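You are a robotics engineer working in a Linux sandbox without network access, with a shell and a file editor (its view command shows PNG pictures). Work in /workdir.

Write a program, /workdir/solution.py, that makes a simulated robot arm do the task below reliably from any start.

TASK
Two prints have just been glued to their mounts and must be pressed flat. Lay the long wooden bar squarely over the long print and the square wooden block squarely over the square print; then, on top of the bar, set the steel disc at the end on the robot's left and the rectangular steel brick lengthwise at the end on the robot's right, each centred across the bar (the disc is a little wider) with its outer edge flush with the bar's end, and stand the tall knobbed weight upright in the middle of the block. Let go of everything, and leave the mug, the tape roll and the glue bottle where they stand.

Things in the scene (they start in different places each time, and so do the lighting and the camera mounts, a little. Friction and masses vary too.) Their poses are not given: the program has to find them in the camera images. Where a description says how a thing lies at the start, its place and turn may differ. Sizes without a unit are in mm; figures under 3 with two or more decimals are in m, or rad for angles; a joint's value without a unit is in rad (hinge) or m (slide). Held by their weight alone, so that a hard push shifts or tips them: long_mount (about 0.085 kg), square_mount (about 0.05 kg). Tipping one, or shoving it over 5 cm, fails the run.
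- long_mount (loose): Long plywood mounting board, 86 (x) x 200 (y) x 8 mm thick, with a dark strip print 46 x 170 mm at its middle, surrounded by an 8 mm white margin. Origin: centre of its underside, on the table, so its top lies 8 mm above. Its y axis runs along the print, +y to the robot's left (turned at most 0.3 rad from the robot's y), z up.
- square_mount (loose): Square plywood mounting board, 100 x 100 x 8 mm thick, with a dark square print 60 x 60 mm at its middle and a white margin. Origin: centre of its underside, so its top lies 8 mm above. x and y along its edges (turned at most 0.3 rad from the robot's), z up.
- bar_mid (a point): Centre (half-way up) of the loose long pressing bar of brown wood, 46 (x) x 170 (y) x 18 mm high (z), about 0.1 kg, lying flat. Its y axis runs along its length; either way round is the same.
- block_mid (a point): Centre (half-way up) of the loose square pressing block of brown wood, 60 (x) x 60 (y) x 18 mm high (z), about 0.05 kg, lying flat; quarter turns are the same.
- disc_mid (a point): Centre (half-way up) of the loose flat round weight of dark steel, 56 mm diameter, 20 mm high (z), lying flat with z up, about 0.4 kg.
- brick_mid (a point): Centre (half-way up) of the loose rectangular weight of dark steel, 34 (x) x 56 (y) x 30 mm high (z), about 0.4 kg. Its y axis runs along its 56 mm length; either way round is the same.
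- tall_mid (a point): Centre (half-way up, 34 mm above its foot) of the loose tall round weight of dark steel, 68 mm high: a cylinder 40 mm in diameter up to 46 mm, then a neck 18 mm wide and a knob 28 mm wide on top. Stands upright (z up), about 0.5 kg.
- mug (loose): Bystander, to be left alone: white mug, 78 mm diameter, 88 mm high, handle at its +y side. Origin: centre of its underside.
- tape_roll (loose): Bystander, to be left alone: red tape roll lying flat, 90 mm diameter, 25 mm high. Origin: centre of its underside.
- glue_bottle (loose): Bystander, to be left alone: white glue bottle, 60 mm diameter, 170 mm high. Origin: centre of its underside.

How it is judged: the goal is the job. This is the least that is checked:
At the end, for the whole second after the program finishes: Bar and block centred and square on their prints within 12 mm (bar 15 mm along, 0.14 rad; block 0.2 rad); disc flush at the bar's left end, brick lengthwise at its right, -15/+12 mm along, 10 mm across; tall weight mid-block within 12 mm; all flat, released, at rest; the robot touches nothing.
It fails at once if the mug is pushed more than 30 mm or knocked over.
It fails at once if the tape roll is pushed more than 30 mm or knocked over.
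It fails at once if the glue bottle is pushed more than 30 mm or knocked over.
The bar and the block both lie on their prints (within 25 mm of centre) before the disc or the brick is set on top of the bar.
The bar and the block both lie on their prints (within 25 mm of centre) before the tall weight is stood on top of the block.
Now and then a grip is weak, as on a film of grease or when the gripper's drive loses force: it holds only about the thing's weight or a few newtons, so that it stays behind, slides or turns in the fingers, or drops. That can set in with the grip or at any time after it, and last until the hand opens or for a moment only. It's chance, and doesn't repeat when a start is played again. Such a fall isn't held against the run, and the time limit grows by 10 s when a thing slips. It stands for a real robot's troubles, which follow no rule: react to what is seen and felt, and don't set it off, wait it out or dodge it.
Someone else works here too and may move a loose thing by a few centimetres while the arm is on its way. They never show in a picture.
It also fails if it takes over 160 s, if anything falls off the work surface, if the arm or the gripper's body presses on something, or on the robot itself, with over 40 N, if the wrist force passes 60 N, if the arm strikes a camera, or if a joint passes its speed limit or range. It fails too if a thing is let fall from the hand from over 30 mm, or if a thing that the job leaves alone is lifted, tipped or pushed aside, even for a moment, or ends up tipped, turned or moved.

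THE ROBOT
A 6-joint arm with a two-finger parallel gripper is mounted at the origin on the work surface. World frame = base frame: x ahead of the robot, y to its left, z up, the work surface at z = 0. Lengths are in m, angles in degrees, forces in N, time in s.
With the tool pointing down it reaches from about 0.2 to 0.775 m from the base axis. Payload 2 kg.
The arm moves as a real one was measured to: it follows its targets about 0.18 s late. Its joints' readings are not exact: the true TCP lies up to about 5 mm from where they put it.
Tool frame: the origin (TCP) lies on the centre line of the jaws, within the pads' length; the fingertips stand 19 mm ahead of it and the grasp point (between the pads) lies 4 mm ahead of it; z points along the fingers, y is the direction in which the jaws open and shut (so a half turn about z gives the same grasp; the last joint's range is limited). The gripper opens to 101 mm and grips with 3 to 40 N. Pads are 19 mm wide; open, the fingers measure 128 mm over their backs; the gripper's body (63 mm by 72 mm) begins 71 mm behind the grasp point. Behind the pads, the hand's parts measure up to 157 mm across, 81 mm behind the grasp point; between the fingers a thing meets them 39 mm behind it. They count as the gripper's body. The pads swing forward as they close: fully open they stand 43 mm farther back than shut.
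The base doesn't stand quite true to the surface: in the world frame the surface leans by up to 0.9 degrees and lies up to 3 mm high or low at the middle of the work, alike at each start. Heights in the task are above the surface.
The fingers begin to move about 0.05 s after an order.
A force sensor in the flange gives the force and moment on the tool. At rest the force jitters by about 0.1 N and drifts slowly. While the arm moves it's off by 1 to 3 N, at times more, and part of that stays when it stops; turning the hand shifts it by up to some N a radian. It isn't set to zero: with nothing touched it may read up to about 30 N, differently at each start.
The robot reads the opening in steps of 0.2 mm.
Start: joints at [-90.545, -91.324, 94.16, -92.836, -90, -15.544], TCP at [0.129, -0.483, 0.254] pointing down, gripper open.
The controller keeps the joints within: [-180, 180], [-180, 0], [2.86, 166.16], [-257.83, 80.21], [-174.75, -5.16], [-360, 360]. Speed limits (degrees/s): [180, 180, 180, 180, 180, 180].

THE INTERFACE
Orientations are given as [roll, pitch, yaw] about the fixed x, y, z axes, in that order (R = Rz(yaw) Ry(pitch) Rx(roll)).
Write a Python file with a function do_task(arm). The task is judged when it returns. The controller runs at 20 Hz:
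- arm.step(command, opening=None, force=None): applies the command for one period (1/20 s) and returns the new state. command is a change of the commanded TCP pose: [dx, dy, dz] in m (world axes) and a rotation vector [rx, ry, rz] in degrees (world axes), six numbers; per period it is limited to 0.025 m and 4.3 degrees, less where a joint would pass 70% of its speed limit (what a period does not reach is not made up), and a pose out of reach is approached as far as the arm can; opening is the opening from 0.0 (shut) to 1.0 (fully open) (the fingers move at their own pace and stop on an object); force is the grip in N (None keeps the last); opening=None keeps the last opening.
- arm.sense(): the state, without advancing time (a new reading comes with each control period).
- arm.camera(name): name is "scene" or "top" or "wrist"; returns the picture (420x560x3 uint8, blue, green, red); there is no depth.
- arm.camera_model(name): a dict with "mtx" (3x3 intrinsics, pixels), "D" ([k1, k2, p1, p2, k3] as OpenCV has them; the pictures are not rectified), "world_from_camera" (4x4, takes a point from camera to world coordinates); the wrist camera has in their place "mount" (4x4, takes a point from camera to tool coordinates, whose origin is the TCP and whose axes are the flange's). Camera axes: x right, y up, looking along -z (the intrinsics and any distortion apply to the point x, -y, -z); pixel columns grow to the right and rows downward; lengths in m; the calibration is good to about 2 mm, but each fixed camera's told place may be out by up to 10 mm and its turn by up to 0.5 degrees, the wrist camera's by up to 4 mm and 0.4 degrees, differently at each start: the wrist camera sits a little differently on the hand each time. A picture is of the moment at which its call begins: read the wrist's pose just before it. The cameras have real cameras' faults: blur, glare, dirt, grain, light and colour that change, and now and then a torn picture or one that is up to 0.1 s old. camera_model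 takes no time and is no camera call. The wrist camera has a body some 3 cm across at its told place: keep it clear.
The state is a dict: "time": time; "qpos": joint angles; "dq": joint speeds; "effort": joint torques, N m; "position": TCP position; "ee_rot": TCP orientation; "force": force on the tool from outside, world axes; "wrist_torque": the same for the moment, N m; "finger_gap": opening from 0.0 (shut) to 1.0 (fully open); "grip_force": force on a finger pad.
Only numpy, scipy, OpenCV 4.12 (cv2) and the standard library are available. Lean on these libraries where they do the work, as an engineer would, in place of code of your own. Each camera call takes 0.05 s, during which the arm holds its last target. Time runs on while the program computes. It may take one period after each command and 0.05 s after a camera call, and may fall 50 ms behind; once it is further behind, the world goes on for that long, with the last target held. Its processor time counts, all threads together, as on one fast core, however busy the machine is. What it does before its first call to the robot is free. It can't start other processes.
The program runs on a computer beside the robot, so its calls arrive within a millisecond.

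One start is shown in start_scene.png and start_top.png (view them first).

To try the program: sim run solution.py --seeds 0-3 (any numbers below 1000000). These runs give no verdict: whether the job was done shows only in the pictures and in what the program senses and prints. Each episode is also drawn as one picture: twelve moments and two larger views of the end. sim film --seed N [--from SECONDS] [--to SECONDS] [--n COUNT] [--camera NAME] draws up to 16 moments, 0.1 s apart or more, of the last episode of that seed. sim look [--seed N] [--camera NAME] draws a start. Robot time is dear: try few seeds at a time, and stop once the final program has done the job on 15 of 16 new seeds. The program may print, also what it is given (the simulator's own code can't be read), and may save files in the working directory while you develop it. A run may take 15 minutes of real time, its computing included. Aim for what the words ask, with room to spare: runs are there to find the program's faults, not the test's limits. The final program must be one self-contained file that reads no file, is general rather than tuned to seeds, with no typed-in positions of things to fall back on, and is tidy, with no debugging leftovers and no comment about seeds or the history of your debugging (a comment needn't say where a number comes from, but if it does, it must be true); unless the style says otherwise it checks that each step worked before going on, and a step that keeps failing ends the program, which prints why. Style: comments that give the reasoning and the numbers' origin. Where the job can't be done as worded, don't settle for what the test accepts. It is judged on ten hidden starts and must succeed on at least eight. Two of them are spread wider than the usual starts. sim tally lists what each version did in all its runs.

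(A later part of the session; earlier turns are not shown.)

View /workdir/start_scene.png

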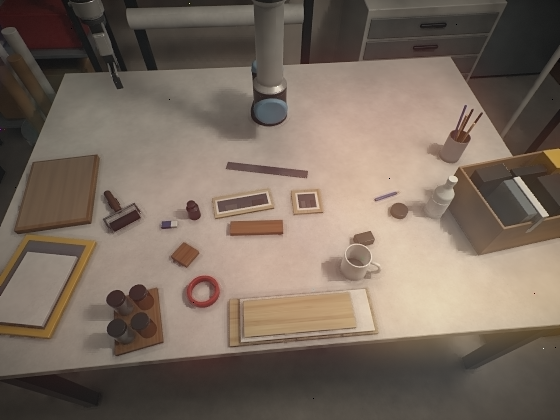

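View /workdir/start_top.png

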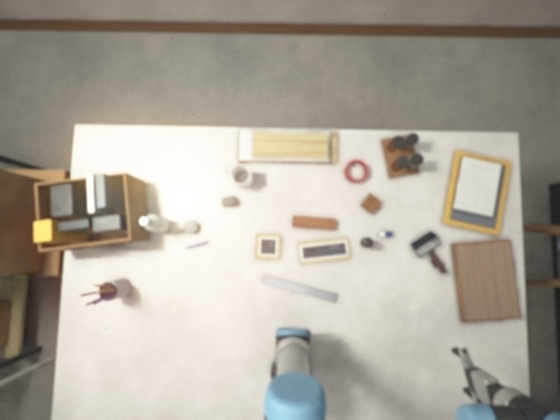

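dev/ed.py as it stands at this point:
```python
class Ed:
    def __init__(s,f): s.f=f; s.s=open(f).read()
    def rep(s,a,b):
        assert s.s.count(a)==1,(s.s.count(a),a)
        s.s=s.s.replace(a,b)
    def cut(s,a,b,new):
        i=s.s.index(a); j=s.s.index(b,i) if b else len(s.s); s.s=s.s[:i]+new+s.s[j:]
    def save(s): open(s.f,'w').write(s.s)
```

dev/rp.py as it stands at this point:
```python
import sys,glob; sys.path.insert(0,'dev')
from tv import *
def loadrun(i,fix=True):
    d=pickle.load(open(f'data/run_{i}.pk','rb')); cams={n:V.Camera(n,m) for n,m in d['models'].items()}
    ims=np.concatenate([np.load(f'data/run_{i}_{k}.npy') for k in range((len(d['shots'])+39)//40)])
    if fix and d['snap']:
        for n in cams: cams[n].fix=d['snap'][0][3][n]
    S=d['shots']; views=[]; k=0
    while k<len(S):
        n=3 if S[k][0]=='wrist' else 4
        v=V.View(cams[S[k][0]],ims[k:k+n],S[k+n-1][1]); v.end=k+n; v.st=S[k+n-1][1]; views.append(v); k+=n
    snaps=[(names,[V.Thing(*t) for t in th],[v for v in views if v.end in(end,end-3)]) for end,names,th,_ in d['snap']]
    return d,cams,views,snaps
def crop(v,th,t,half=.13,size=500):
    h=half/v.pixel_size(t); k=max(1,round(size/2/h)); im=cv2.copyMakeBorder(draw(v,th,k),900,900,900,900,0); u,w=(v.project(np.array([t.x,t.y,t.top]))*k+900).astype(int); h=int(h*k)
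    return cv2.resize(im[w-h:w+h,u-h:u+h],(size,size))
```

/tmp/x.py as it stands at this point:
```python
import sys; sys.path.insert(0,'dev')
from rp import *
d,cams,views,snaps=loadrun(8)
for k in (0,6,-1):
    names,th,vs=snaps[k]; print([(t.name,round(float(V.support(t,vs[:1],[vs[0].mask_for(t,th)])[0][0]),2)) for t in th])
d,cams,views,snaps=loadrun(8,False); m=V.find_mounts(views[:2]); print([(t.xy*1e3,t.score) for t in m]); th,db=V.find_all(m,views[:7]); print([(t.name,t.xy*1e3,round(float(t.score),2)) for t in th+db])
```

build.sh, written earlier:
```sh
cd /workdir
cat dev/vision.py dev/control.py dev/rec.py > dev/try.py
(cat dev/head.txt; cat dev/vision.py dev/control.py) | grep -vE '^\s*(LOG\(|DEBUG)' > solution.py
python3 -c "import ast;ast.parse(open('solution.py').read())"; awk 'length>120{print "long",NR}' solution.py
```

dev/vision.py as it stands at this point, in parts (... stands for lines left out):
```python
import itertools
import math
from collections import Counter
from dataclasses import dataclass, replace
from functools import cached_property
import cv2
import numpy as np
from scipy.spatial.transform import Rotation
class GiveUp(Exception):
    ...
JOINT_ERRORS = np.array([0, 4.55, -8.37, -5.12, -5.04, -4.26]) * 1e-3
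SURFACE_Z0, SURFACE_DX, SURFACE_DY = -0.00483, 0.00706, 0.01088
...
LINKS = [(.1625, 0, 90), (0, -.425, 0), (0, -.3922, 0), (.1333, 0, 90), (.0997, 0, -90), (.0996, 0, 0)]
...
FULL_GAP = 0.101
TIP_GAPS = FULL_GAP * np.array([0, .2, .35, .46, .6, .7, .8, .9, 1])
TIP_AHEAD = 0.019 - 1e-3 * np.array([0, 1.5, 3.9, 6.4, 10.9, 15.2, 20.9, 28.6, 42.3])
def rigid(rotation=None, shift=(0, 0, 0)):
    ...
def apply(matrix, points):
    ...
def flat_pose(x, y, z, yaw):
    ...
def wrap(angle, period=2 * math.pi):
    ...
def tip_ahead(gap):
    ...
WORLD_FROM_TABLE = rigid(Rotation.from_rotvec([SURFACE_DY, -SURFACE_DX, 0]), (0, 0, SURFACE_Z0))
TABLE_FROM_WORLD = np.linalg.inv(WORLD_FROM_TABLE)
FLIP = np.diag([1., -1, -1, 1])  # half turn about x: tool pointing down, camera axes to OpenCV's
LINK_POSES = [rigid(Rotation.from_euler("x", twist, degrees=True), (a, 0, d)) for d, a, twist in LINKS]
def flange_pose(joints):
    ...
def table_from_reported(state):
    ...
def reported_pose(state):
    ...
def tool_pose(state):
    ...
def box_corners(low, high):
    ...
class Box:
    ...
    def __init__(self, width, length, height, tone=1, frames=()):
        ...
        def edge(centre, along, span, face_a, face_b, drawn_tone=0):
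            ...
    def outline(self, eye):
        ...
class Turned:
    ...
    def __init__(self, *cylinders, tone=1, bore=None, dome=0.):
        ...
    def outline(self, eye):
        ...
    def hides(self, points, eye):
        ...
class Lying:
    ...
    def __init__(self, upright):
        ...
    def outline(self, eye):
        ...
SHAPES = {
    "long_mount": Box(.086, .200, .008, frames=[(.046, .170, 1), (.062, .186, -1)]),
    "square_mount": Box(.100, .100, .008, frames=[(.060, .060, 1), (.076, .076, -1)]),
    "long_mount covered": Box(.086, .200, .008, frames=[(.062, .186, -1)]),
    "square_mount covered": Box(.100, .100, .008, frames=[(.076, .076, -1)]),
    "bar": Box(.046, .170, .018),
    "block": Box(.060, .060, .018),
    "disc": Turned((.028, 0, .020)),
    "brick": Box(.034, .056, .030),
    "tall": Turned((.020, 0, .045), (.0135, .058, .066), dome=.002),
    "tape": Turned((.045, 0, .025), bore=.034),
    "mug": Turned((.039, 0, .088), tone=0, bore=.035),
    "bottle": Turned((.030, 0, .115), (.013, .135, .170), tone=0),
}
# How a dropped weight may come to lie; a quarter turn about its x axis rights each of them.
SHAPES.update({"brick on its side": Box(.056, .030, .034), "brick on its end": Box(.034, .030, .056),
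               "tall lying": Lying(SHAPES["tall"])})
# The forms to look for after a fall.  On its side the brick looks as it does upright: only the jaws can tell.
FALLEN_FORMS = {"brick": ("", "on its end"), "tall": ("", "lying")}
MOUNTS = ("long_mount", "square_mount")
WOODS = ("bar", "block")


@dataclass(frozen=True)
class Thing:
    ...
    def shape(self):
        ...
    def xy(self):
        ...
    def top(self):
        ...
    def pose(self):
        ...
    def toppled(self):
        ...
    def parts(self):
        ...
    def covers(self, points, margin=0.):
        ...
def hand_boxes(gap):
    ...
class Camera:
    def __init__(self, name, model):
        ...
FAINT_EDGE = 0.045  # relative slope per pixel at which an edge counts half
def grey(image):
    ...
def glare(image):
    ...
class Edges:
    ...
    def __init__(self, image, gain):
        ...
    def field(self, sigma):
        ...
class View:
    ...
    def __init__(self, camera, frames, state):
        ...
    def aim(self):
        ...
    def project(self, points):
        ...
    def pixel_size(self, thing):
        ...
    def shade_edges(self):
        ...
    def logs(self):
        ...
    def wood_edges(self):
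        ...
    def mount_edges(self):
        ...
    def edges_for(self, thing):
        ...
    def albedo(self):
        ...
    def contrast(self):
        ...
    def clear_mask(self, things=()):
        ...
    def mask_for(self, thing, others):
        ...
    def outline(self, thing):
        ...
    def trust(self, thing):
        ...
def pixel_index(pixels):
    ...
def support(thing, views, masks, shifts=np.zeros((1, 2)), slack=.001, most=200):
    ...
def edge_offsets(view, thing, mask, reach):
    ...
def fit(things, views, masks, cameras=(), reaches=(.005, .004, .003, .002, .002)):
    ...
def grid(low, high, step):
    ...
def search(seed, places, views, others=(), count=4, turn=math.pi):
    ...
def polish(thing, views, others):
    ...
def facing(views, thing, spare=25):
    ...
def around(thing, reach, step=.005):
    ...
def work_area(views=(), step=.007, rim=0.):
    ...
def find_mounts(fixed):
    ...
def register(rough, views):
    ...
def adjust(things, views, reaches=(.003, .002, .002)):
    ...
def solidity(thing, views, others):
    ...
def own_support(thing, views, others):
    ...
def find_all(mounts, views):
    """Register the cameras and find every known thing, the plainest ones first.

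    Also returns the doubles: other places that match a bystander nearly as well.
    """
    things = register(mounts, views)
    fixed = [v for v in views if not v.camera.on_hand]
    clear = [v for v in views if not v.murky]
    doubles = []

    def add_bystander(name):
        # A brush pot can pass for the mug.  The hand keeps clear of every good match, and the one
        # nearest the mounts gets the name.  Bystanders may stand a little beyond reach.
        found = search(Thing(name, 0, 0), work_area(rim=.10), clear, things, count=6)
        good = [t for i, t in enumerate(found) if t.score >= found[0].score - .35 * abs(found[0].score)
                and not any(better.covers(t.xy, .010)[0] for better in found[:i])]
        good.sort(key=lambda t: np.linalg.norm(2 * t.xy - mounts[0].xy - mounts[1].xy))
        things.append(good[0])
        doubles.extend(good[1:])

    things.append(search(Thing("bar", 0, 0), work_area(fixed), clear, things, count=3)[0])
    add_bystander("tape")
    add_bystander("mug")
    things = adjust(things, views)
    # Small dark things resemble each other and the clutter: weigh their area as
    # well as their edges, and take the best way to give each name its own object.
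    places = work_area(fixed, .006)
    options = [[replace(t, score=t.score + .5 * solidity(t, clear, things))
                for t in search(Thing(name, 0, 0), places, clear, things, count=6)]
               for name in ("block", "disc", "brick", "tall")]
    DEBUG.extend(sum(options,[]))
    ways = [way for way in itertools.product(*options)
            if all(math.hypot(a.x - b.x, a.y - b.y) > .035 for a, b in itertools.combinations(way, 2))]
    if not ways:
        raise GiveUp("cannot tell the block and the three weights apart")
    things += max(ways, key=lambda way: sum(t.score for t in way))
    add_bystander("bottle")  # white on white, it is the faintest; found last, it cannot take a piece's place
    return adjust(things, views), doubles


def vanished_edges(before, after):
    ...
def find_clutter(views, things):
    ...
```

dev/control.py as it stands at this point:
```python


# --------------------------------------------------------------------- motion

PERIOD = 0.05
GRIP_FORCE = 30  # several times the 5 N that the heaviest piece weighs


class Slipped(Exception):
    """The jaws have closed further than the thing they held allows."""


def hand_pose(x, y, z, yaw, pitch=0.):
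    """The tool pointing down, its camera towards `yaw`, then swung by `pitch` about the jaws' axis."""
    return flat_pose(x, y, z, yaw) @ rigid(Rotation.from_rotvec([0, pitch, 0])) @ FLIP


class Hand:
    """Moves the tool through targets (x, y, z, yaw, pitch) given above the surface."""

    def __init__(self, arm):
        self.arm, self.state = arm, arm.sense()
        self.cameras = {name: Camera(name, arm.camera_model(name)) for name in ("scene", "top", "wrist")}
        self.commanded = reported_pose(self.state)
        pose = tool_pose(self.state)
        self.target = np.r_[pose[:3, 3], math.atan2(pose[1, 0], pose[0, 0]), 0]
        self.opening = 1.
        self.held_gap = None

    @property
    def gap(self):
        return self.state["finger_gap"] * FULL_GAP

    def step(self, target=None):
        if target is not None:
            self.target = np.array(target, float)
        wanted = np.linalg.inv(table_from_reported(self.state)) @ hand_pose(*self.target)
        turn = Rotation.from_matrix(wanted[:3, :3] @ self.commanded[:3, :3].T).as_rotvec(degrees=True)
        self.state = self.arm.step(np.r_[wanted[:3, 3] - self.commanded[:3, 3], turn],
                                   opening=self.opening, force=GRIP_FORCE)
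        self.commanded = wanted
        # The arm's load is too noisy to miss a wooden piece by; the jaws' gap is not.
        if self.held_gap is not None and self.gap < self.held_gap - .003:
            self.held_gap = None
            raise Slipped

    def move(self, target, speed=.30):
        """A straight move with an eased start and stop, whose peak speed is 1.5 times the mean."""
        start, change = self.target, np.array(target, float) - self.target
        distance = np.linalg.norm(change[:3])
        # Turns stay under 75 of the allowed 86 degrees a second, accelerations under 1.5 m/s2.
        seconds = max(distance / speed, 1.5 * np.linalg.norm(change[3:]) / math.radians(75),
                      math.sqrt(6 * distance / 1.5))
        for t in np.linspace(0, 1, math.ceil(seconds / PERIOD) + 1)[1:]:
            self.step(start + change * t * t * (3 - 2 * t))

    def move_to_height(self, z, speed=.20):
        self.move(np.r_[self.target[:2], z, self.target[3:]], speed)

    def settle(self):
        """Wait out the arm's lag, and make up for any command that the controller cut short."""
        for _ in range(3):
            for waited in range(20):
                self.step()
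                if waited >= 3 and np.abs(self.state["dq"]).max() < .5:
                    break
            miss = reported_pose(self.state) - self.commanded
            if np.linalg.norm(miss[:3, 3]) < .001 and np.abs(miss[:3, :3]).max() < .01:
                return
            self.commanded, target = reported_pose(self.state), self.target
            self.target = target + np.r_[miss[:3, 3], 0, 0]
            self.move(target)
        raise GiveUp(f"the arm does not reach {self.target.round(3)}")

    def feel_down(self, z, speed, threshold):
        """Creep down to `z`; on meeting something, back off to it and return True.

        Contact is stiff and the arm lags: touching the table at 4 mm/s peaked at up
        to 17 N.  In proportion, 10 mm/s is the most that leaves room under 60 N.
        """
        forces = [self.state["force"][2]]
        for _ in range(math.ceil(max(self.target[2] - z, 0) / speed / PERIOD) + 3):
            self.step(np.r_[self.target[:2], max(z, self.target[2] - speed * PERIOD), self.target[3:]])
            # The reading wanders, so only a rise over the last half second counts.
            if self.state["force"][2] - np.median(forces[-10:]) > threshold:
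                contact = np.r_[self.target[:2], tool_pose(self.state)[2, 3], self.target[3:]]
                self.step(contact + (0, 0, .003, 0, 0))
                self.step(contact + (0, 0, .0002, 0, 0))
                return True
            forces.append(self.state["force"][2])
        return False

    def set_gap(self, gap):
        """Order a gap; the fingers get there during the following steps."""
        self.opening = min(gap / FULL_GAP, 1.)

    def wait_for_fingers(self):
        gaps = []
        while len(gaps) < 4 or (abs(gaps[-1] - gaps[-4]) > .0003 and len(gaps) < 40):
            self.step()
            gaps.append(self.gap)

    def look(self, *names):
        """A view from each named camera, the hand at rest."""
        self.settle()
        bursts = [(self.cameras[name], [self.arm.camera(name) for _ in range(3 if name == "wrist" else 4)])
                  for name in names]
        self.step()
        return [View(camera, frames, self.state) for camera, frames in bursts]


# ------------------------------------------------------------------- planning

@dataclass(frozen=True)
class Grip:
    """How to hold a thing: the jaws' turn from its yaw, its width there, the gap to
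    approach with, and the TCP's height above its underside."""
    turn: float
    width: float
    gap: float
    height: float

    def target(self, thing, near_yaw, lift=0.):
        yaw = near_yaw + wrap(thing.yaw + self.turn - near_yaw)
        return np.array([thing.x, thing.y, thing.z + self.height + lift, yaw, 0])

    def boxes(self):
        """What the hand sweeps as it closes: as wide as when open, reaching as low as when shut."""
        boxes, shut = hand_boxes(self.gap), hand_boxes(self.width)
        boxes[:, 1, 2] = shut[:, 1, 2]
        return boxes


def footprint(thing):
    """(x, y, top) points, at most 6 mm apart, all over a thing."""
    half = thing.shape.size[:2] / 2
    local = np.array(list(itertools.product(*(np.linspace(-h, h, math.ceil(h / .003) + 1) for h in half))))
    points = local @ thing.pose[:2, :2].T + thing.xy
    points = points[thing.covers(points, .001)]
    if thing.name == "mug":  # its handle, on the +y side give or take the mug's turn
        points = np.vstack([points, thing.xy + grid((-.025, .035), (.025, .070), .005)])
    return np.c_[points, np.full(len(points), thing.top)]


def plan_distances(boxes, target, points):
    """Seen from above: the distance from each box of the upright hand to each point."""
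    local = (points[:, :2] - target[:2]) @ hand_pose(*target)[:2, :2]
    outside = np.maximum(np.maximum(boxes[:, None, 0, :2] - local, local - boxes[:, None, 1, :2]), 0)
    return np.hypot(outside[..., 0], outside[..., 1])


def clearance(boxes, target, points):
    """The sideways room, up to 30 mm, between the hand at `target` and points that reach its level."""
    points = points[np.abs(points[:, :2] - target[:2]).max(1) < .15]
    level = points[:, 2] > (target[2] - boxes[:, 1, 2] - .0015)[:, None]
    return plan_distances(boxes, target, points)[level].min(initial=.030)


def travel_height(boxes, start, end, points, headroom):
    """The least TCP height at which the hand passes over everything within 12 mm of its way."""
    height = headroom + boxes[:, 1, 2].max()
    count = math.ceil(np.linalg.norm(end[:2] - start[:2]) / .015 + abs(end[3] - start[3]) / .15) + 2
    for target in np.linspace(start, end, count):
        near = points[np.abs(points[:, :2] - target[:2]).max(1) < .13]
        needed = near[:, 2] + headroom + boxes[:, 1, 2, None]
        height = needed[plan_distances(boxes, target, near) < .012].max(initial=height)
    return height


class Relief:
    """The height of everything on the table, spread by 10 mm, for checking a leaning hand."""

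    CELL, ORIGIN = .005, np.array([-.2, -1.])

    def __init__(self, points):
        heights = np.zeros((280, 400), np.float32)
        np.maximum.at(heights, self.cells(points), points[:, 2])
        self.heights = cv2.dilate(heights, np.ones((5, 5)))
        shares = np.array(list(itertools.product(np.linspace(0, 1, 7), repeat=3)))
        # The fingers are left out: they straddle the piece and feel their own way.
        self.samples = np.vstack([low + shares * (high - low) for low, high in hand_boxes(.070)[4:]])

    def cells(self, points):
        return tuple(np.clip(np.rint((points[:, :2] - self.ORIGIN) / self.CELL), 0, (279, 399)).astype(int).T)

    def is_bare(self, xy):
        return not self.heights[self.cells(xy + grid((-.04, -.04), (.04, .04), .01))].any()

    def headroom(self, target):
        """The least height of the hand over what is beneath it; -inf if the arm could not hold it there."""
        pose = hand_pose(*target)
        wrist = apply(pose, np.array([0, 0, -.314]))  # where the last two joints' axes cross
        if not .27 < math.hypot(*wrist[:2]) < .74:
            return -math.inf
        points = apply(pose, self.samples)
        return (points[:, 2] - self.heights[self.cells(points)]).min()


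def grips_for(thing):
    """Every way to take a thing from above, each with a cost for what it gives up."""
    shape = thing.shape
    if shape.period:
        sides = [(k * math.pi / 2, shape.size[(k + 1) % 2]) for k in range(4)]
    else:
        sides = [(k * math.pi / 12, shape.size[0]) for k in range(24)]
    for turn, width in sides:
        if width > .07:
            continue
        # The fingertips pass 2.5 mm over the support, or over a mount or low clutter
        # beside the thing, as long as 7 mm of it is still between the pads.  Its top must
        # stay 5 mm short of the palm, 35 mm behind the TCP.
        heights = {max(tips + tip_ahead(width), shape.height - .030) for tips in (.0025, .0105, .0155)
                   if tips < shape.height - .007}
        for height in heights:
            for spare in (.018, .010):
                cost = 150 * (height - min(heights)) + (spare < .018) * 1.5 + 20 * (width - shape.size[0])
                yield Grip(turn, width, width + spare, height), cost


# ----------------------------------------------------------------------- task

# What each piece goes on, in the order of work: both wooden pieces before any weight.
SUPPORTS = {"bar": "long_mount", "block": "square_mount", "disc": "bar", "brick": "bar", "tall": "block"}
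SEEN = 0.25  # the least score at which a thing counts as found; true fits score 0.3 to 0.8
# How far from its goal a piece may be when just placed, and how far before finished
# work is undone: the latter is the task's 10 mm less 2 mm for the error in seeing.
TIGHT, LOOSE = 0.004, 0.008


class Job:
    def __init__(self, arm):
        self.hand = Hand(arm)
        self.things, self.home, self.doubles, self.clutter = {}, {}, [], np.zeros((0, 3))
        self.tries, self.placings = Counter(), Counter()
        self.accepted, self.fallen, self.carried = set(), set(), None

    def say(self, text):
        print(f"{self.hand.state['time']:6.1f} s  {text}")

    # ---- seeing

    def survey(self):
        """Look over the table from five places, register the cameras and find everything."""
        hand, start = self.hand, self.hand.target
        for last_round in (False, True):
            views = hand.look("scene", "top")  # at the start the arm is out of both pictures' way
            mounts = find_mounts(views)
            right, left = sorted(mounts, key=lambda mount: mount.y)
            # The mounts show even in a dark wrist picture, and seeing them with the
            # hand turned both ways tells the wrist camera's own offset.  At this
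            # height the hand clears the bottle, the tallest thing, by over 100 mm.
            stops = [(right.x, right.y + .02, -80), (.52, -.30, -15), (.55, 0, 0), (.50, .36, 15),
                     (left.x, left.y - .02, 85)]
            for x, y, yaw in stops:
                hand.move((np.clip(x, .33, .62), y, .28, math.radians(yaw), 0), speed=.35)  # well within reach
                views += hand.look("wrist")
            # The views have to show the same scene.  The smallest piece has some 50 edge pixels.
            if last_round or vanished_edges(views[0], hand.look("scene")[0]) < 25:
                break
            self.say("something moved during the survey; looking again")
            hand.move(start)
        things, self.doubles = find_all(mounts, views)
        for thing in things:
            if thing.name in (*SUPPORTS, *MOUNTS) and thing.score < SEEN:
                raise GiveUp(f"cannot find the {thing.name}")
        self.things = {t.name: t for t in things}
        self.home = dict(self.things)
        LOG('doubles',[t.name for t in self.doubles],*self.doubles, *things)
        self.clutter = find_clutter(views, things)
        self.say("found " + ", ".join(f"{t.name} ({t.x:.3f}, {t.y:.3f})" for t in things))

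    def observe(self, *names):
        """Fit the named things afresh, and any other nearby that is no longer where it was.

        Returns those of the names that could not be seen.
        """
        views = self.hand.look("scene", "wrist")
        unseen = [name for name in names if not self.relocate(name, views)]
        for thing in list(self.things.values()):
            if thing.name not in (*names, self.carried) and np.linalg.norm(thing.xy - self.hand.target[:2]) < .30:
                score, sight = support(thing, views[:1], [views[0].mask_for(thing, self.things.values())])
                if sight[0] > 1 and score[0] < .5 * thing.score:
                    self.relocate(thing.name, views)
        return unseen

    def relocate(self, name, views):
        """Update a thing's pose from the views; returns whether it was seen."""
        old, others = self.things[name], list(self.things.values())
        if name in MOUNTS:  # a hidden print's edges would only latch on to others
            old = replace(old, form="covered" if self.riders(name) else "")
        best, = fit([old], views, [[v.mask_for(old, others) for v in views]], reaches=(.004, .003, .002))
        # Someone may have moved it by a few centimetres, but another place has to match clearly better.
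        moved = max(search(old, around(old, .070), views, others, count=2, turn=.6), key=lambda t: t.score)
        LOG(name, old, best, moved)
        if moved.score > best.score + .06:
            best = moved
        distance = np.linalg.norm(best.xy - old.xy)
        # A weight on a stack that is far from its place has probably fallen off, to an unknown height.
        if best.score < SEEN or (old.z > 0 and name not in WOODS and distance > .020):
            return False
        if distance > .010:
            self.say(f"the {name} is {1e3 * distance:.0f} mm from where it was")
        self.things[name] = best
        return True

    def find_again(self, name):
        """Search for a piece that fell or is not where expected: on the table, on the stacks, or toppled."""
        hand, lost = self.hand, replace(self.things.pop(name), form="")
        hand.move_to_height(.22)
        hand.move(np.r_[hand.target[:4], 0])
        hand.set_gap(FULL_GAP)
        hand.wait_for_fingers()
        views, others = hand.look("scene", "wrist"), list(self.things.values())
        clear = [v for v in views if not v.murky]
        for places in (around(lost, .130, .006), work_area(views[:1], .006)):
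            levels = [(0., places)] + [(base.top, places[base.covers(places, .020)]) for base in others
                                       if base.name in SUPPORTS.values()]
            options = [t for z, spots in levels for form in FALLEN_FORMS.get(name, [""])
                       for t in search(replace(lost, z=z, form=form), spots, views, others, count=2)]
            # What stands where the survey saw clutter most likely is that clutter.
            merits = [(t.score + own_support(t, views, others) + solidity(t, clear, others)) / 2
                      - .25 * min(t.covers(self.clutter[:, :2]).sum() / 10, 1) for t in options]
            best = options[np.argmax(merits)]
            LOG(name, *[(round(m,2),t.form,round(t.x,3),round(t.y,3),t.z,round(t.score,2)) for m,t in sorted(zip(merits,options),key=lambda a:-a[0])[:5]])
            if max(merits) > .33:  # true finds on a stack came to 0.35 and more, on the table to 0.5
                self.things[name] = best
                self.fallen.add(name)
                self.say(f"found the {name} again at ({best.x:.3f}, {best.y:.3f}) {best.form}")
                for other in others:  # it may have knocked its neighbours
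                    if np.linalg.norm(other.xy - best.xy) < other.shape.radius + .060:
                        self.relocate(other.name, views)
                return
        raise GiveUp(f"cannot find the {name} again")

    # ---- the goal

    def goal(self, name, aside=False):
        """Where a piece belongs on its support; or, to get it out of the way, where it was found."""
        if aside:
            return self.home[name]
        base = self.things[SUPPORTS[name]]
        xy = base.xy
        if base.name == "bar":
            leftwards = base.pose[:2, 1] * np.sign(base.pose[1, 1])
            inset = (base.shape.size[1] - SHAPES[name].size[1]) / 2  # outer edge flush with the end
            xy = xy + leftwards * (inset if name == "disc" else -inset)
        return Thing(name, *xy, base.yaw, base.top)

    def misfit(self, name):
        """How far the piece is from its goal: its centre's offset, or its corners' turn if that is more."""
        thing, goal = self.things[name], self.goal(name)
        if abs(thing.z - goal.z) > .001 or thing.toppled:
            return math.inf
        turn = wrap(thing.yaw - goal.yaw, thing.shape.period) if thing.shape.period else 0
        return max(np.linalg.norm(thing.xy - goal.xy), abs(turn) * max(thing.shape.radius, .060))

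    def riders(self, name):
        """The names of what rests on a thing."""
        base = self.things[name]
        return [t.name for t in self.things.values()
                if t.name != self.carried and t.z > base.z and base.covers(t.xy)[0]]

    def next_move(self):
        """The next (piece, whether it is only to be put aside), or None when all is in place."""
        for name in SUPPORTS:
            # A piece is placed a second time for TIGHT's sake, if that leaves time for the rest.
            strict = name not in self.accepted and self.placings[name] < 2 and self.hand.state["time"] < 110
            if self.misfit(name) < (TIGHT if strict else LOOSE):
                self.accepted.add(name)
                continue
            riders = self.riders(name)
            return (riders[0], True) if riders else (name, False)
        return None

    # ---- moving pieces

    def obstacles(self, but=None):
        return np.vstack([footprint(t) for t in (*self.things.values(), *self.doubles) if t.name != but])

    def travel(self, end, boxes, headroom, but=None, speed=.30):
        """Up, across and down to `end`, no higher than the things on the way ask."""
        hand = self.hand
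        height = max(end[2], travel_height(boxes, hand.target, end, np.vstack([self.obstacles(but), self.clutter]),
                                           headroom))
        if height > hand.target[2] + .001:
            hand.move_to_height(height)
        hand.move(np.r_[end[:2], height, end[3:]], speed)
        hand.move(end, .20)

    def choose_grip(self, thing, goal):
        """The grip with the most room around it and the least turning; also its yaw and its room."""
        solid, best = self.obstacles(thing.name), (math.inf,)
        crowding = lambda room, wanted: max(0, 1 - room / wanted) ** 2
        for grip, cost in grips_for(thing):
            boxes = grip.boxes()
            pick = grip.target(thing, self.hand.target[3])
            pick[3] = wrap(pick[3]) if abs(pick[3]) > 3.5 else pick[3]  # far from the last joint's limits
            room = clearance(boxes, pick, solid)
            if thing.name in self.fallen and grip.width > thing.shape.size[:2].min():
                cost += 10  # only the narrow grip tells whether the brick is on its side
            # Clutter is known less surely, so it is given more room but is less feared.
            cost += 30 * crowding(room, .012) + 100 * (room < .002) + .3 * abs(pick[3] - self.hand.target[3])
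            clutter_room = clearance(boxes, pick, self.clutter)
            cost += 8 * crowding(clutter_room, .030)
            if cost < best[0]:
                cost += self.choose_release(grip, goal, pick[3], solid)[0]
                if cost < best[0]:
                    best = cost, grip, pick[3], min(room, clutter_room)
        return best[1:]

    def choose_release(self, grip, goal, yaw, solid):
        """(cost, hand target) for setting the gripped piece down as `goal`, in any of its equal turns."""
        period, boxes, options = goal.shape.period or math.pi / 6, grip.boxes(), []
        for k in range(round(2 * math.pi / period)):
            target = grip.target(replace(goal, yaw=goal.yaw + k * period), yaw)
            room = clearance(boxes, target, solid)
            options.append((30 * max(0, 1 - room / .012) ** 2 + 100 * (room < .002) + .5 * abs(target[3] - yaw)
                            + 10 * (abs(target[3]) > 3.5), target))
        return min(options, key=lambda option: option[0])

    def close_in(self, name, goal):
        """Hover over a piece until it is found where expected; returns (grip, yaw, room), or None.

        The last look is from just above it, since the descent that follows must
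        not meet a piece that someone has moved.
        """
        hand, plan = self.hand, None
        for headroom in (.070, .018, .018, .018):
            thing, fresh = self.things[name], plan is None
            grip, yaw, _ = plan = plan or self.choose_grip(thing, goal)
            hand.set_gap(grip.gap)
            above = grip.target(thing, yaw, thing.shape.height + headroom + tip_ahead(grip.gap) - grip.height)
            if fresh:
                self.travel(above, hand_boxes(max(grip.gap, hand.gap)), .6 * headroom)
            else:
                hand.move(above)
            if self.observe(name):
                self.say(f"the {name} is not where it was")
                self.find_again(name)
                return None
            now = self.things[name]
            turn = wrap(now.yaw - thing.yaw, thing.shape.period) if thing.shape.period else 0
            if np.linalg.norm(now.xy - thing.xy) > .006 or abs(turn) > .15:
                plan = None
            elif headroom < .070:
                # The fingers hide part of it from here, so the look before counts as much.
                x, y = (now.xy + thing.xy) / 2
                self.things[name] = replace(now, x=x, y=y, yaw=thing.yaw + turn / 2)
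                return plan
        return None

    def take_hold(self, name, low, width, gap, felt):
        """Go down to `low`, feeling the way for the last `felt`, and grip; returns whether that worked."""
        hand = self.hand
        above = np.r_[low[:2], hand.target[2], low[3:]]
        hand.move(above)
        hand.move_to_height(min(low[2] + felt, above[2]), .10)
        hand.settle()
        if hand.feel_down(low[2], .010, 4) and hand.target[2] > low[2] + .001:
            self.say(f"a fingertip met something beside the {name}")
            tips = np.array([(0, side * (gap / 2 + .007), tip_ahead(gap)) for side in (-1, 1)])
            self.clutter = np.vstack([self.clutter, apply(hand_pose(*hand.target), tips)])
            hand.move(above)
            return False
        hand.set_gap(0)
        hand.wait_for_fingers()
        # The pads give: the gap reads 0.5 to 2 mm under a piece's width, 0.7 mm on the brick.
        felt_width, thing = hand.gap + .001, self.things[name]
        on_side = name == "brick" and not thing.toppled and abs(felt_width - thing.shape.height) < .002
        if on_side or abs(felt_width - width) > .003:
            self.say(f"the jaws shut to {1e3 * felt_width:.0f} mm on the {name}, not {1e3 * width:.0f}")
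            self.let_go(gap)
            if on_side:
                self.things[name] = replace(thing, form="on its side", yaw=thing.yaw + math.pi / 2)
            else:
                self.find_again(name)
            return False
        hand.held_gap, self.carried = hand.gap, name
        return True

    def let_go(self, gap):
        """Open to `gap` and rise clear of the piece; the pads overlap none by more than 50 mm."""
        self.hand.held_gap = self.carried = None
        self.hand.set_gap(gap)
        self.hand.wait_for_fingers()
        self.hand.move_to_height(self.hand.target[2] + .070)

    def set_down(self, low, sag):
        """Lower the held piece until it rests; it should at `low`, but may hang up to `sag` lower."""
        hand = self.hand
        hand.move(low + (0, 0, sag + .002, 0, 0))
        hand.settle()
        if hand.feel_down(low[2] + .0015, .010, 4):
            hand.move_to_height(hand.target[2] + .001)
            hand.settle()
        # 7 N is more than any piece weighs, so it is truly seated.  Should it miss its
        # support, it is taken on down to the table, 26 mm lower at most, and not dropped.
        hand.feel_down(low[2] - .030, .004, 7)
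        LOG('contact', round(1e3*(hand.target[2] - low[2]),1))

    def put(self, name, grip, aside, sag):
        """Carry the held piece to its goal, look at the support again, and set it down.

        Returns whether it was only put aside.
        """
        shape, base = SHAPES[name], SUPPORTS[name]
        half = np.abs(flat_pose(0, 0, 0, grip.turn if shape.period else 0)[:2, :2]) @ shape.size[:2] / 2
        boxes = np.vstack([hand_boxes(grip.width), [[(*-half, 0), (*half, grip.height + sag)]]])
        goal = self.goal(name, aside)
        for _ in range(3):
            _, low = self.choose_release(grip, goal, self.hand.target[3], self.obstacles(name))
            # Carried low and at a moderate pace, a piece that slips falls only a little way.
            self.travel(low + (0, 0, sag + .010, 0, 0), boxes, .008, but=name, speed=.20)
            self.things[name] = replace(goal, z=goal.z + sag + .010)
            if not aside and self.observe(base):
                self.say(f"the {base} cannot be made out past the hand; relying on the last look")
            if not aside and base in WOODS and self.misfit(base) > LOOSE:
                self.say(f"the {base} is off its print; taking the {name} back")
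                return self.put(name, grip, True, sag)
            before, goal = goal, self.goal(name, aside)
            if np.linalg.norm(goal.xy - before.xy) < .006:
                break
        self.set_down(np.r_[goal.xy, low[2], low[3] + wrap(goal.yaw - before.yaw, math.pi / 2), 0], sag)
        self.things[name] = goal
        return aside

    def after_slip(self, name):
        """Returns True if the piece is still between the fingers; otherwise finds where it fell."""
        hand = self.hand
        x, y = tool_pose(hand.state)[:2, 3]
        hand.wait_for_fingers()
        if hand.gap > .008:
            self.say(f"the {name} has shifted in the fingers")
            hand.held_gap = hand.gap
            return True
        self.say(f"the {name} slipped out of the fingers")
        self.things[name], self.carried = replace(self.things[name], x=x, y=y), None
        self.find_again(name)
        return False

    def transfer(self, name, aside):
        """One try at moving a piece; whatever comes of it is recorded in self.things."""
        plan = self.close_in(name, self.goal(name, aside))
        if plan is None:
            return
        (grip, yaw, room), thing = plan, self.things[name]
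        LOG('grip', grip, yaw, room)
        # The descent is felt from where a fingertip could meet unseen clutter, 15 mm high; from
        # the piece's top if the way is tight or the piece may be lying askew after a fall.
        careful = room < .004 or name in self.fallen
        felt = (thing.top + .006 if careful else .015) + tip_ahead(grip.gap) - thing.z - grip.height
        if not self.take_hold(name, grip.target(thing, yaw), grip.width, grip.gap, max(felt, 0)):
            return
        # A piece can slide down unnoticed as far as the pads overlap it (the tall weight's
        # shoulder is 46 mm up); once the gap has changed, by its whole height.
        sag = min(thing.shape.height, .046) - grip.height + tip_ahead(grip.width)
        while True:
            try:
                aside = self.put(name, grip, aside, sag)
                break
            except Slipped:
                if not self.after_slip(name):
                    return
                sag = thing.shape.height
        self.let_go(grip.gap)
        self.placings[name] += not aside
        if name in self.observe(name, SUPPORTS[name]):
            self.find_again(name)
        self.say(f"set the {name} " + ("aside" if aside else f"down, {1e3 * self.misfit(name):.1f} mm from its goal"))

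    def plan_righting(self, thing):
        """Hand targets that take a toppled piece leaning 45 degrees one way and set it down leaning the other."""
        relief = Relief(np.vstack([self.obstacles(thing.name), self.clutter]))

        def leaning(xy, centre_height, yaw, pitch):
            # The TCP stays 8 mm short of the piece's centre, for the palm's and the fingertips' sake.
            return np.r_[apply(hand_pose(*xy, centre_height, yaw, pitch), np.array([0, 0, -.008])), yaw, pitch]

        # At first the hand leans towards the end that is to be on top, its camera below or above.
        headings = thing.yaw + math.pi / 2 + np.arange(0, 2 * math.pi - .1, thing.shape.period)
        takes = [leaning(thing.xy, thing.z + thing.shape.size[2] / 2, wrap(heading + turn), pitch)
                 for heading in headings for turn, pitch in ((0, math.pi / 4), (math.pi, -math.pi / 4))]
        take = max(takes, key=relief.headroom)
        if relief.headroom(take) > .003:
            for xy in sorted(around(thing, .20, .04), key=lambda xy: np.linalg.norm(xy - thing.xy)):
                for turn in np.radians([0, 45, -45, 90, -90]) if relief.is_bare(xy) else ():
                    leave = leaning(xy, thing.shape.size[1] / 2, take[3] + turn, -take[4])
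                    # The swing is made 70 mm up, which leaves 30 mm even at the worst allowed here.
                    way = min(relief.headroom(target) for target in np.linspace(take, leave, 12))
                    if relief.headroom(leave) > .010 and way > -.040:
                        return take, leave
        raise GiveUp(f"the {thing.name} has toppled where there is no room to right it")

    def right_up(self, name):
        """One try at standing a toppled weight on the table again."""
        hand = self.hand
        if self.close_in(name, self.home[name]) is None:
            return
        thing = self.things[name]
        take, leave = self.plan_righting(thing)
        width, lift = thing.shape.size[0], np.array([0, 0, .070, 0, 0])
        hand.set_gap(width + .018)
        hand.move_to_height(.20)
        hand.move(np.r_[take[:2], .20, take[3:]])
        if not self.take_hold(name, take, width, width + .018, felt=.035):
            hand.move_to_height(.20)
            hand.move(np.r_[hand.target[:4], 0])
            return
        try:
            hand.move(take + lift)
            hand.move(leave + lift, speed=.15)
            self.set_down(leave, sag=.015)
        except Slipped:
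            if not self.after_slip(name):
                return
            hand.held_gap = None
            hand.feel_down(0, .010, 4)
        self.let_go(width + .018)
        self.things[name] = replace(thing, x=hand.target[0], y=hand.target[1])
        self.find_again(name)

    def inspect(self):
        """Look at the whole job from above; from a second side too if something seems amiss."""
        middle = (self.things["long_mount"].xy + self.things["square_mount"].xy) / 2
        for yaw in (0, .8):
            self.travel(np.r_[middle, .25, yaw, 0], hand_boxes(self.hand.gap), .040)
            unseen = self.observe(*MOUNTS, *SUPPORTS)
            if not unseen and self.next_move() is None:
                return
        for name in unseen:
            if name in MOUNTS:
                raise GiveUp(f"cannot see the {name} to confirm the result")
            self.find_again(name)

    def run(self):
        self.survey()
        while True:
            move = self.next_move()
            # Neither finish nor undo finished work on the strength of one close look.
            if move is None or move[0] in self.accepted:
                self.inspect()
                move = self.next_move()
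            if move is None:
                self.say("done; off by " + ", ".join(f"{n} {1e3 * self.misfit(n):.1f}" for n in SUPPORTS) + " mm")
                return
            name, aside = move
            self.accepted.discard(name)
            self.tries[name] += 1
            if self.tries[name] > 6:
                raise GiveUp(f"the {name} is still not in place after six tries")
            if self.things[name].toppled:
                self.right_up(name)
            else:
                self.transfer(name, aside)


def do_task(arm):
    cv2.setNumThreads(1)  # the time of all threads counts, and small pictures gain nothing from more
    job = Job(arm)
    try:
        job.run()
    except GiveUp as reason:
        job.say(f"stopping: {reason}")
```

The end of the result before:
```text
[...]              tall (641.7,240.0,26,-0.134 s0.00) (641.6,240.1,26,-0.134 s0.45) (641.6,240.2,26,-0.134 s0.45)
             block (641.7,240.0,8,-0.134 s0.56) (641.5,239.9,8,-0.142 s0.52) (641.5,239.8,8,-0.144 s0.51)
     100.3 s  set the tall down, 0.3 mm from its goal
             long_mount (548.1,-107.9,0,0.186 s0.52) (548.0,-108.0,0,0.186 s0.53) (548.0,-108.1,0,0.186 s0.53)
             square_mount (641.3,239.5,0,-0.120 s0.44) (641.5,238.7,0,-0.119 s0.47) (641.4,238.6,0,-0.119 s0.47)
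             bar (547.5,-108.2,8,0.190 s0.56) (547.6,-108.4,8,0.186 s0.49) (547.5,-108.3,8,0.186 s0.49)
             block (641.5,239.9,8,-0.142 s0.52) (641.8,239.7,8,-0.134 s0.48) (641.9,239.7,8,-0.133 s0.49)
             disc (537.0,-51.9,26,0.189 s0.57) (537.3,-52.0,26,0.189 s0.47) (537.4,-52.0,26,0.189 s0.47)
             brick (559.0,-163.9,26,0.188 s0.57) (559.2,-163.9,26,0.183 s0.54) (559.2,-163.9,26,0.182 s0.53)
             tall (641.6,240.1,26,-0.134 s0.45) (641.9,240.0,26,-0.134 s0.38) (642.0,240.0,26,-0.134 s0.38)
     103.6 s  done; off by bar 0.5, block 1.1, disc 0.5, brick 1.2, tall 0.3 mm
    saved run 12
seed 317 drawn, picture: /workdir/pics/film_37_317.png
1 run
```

```bash
cd /workdir; python3 - <<'E'
import sys; sys.path.insert(0,'dev')
from ed import Ed
e=Ed('dev/vision.py')
e.cut("        # A brush pot can pass",'    things.append(search(Thing("bar"','''        # A brush pot can pass for the mug.  Of matches about equally good, the one nearest the mounts
        # gets the name; the hand keeps clear of the others too.  Bystanders may stand beyond reach.
        found = search(Thing(name, 0, 0), work_area(rim=.10), clear, things, count=6)
        best = max(found[0].score, 0)
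        things.append(min([t for t in found if t.score > .85 * best] or found[:1],
                          key=lambda t: np.linalg.norm(2 * t.xy - mounts[0].xy - mounts[1].xy) - t.score))
        doubles.extend(t for t in found if t.score > .7 * best)

''')
e.rep("    return adjust(things, views), doubles\n","""    doubles = [d for d in doubles if not any(t.covers(d.xy, d.shape.radius)[0] for t in things)]
    return adjust(things, views), doubles
""")
e.save()
e=Ed('dev/control.py')
e.cut("def clearance(","def travel_height",'''def clearances(boxes, target, points):
    """The sideways room, up to 30 mm, between the hand at `target` and each point that reaches its level."""
    level = points[:, 2] > (target[2] - boxes[:, 1, 2] - .0015)[:, None]
    return np.where(level, plan_distances(boxes, target, points), 1).min(0, initial=.030)


def crowding(boxes, target, solids):
    """A cost for coming within 12 mm of any of the `solids` (sets of points), and the least room."""
    rooms = np.array([clearances(boxes, target, points).min() for points in solids])
    return (30 * np.maximum(1 - rooms / .012, 0) ** 2 + 100 * (rooms < .002)).sum(), rooms.min(initial=.030)


''')
e.cut("    def obstacles(self","    def travel(",'''    def solids(self, but=None, near=None):
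        """The footprints of the known things, or of those that a hand at `near` could touch."""
        return [footprint(t) for t in (*self.things.values(), *self.doubles) if t.name != but
                and (near is None or np.linalg.norm(t.xy - near.xy) < t.shape.radius + .14)]

''')
e.rep('''        height = max(end[2], travel_height(boxes, hand.target, end, np.vstack([self.obstacles(but), self.clutter]),
                                           headroom))
''','''        points = np.vstack([*self.solids(but), self.clutter])
        height = max(end[2], travel_height(boxes, hand.target, end, points, headroom))
''')
e.cut("        solid, best = self.obstacles","    def close_in",'''        here, there = self.solids(thing.name, thing), self.solids(thing.name, goal)
        clutter = self.clutter[np.hypot(*(self.clutter[:, :2] - thing.xy).T) < .14]
        best = (math.inf,)
        for grip, cost in grips_for(thing):
            boxes, pick = grip.boxes(), grip.target(thing, self.hand.target[3])
            pick[3] = wrap(pick[3]) if abs(pick[3]) > MAX_YAW else pick[3]
            crowded, room = crowding(boxes, pick, here)
            cost += crowded + .3 * abs(pick[3] - self.hand.target[3])
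            # Clutter is known less surely (the eraser's white half does not show,
            # a dark shadow does), so it is given more room but is less feared.
            rooms = clearances(boxes, pick, clutter)
            cost += 8 * (1 - rooms.min(initial=.030) / .030) ** 2 + .15 * (rooms < .005).sum()
            if thing.name in self.fallen and grip.width > thing.shape.size[:2].min():
                cost += 10  # only the narrow grip tells whether the brick is on its side
            if cost < best[0]:
                cost += choose_release(grip, goal, pick[3], there)[0]
                if cost < best[0]:
                    best = cost, grip, pick[3], rooms.min(initial=room)
        return best[1:]

''')
e.rep('''# ----------------------------------------------------------------------- task''','''def choose_release(grip, goal, yaw, solids):
    """(cost, hand target) for setting a gripped piece down as `goal`, in the best of its equal turns."""
    period, boxes, options = goal.shape.period or math.pi / 6, grip.boxes(), []
    for k in range(round(2 * math.pi / period)):
        target = grip.target(replace(goal, yaw=goal.yaw + k * period), yaw)
        cost = crowding(boxes, target, solids)[0] + .5 * abs(target[3] - yaw) + 10 * (abs(target[3]) > MAX_YAW)
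        options.append((cost, target))
    return min(options, key=lambda option: option[0])


# ----------------------------------------------------------------------- task''')
e.rep("self.choose_release(grip, goal, self.hand.target[3], self.obstacles(name))","choose_release(grip, goal, self.hand.target[3], self.solids(name, goal))")
e.rep("np.vstack([self.obstacles(thing.name), self.clutter])","np.vstack([*self.solids(thing.name), self.clutter])")
e.rep("PERIOD = 0.05\n","PERIOD = 0.05\nMAX_YAW = 3.5  # keeps the last joint, which also undoes the base's turn, well inside its 360 degrees\n")
e.save()
E
bash dev/build.sh
cat > /tmp/x.py <<'E'
import sys; sys.path.insert(0,'dev')
from rp import *
from dataclasses import replace
def merit(t,vs,o):
    return max((t.score+V.own_support(t,vs,o)+V.solidity(t,[v for v in vs if not v.murky],o))/2 for t in V.search(t,V.around(t,.04,.006),vs,o,count=2))
for i in map(int,sys.argv[1:]):
    d,cams,views,snaps=loadrun(i); k=7 if views[8].camera.name=='scene' and views[9].camera.name=='top' else 0; k=k+1 if k else 0
    th=snaps[0][1]; out=[]
    for n,f in (('tall','lying'),('brick','on its end')):
        t=[t for t in th if t.name==n][0]; o=[t for t in th if t.name!=n]
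        w=min(views[k+2:k+7],key=lambda v:np.linalg.norm(v.eye[:2]-t.xy))
        for vs in ([views[k],w],[views[k],views[k+1],w]): out.append(f'{n}{len(vs)} {merit(t,vs,o):.2f}/{merit(replace(t,form=f),vs,o):.2f}')
    print(i,views[2].murky,out)
    if i==10:
        vs=[v for v in views if v.end>snaps[-10][2][1].end][:2]; t=[t for t in th if t.name=='tall'][0]; cv2.imwrite('a.png',np.hstack([crop(v,[t],t,.08) for v in [views[0],views[1]]+vs]))
E
export OMP_NUM_THREADS=1 OPENBLAS_NUM_THREADS=1; python3 /tmp/x.py 2 3 4 & python3 /tmp/x.py 7 8 & python3 /tmp/x.py 9 10 & python3 /tmp/x.py 11 12; wait
```

View /workdir/a.png

```text
11 False ['tall2 0.58/0.59', 'tall3 0.58/0.51', 'brick2 0.87/0.49', 'brick3 0.86/0.51']
12 False ['tall2 0.76/0.60', 'tall3 0.72/0.54', 'brick2 0.84/0.52', 'brick3 0.79/0.46']
7 True ['tall2 0.82/0.67', 'tall3 0.78/0.59', 'brick2 0.84/0.46', 'brick3 0.80/0.43']
8 False ['tall2 0.86/0.60', 'tall3 0.79/0.54', 'brick2 0.54/0.19', 'brick3 0.64/0.30']
9 True ['tall2 0.80/0.72', 'tall3 0.73/0.61', 'brick2 0.74/0.46', 'brick3 0.77/0.43']
10 True ['tall2 0.81/0.86', 'tall3 0.75/0.74', 'brick2 0.88/0.68', 'brick3 0.87/0.58']
2 True ['tall2 0.81/0.78', 'tall3 0.71/0.63', 'brick2 0.70/0.49', 'brick3 0.64/0.35']
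3 True ['tall2 0.77/0.81', 'tall3 0.71/0.68', 'brick2 0.86/0.81', 'brick3 0.80/0.69']
4 True ['tall2 0.81/0.86', 'tall3 0.78/0.74', 'brick2 0.79/0.43', 'brick3 0.77/0.44']
```

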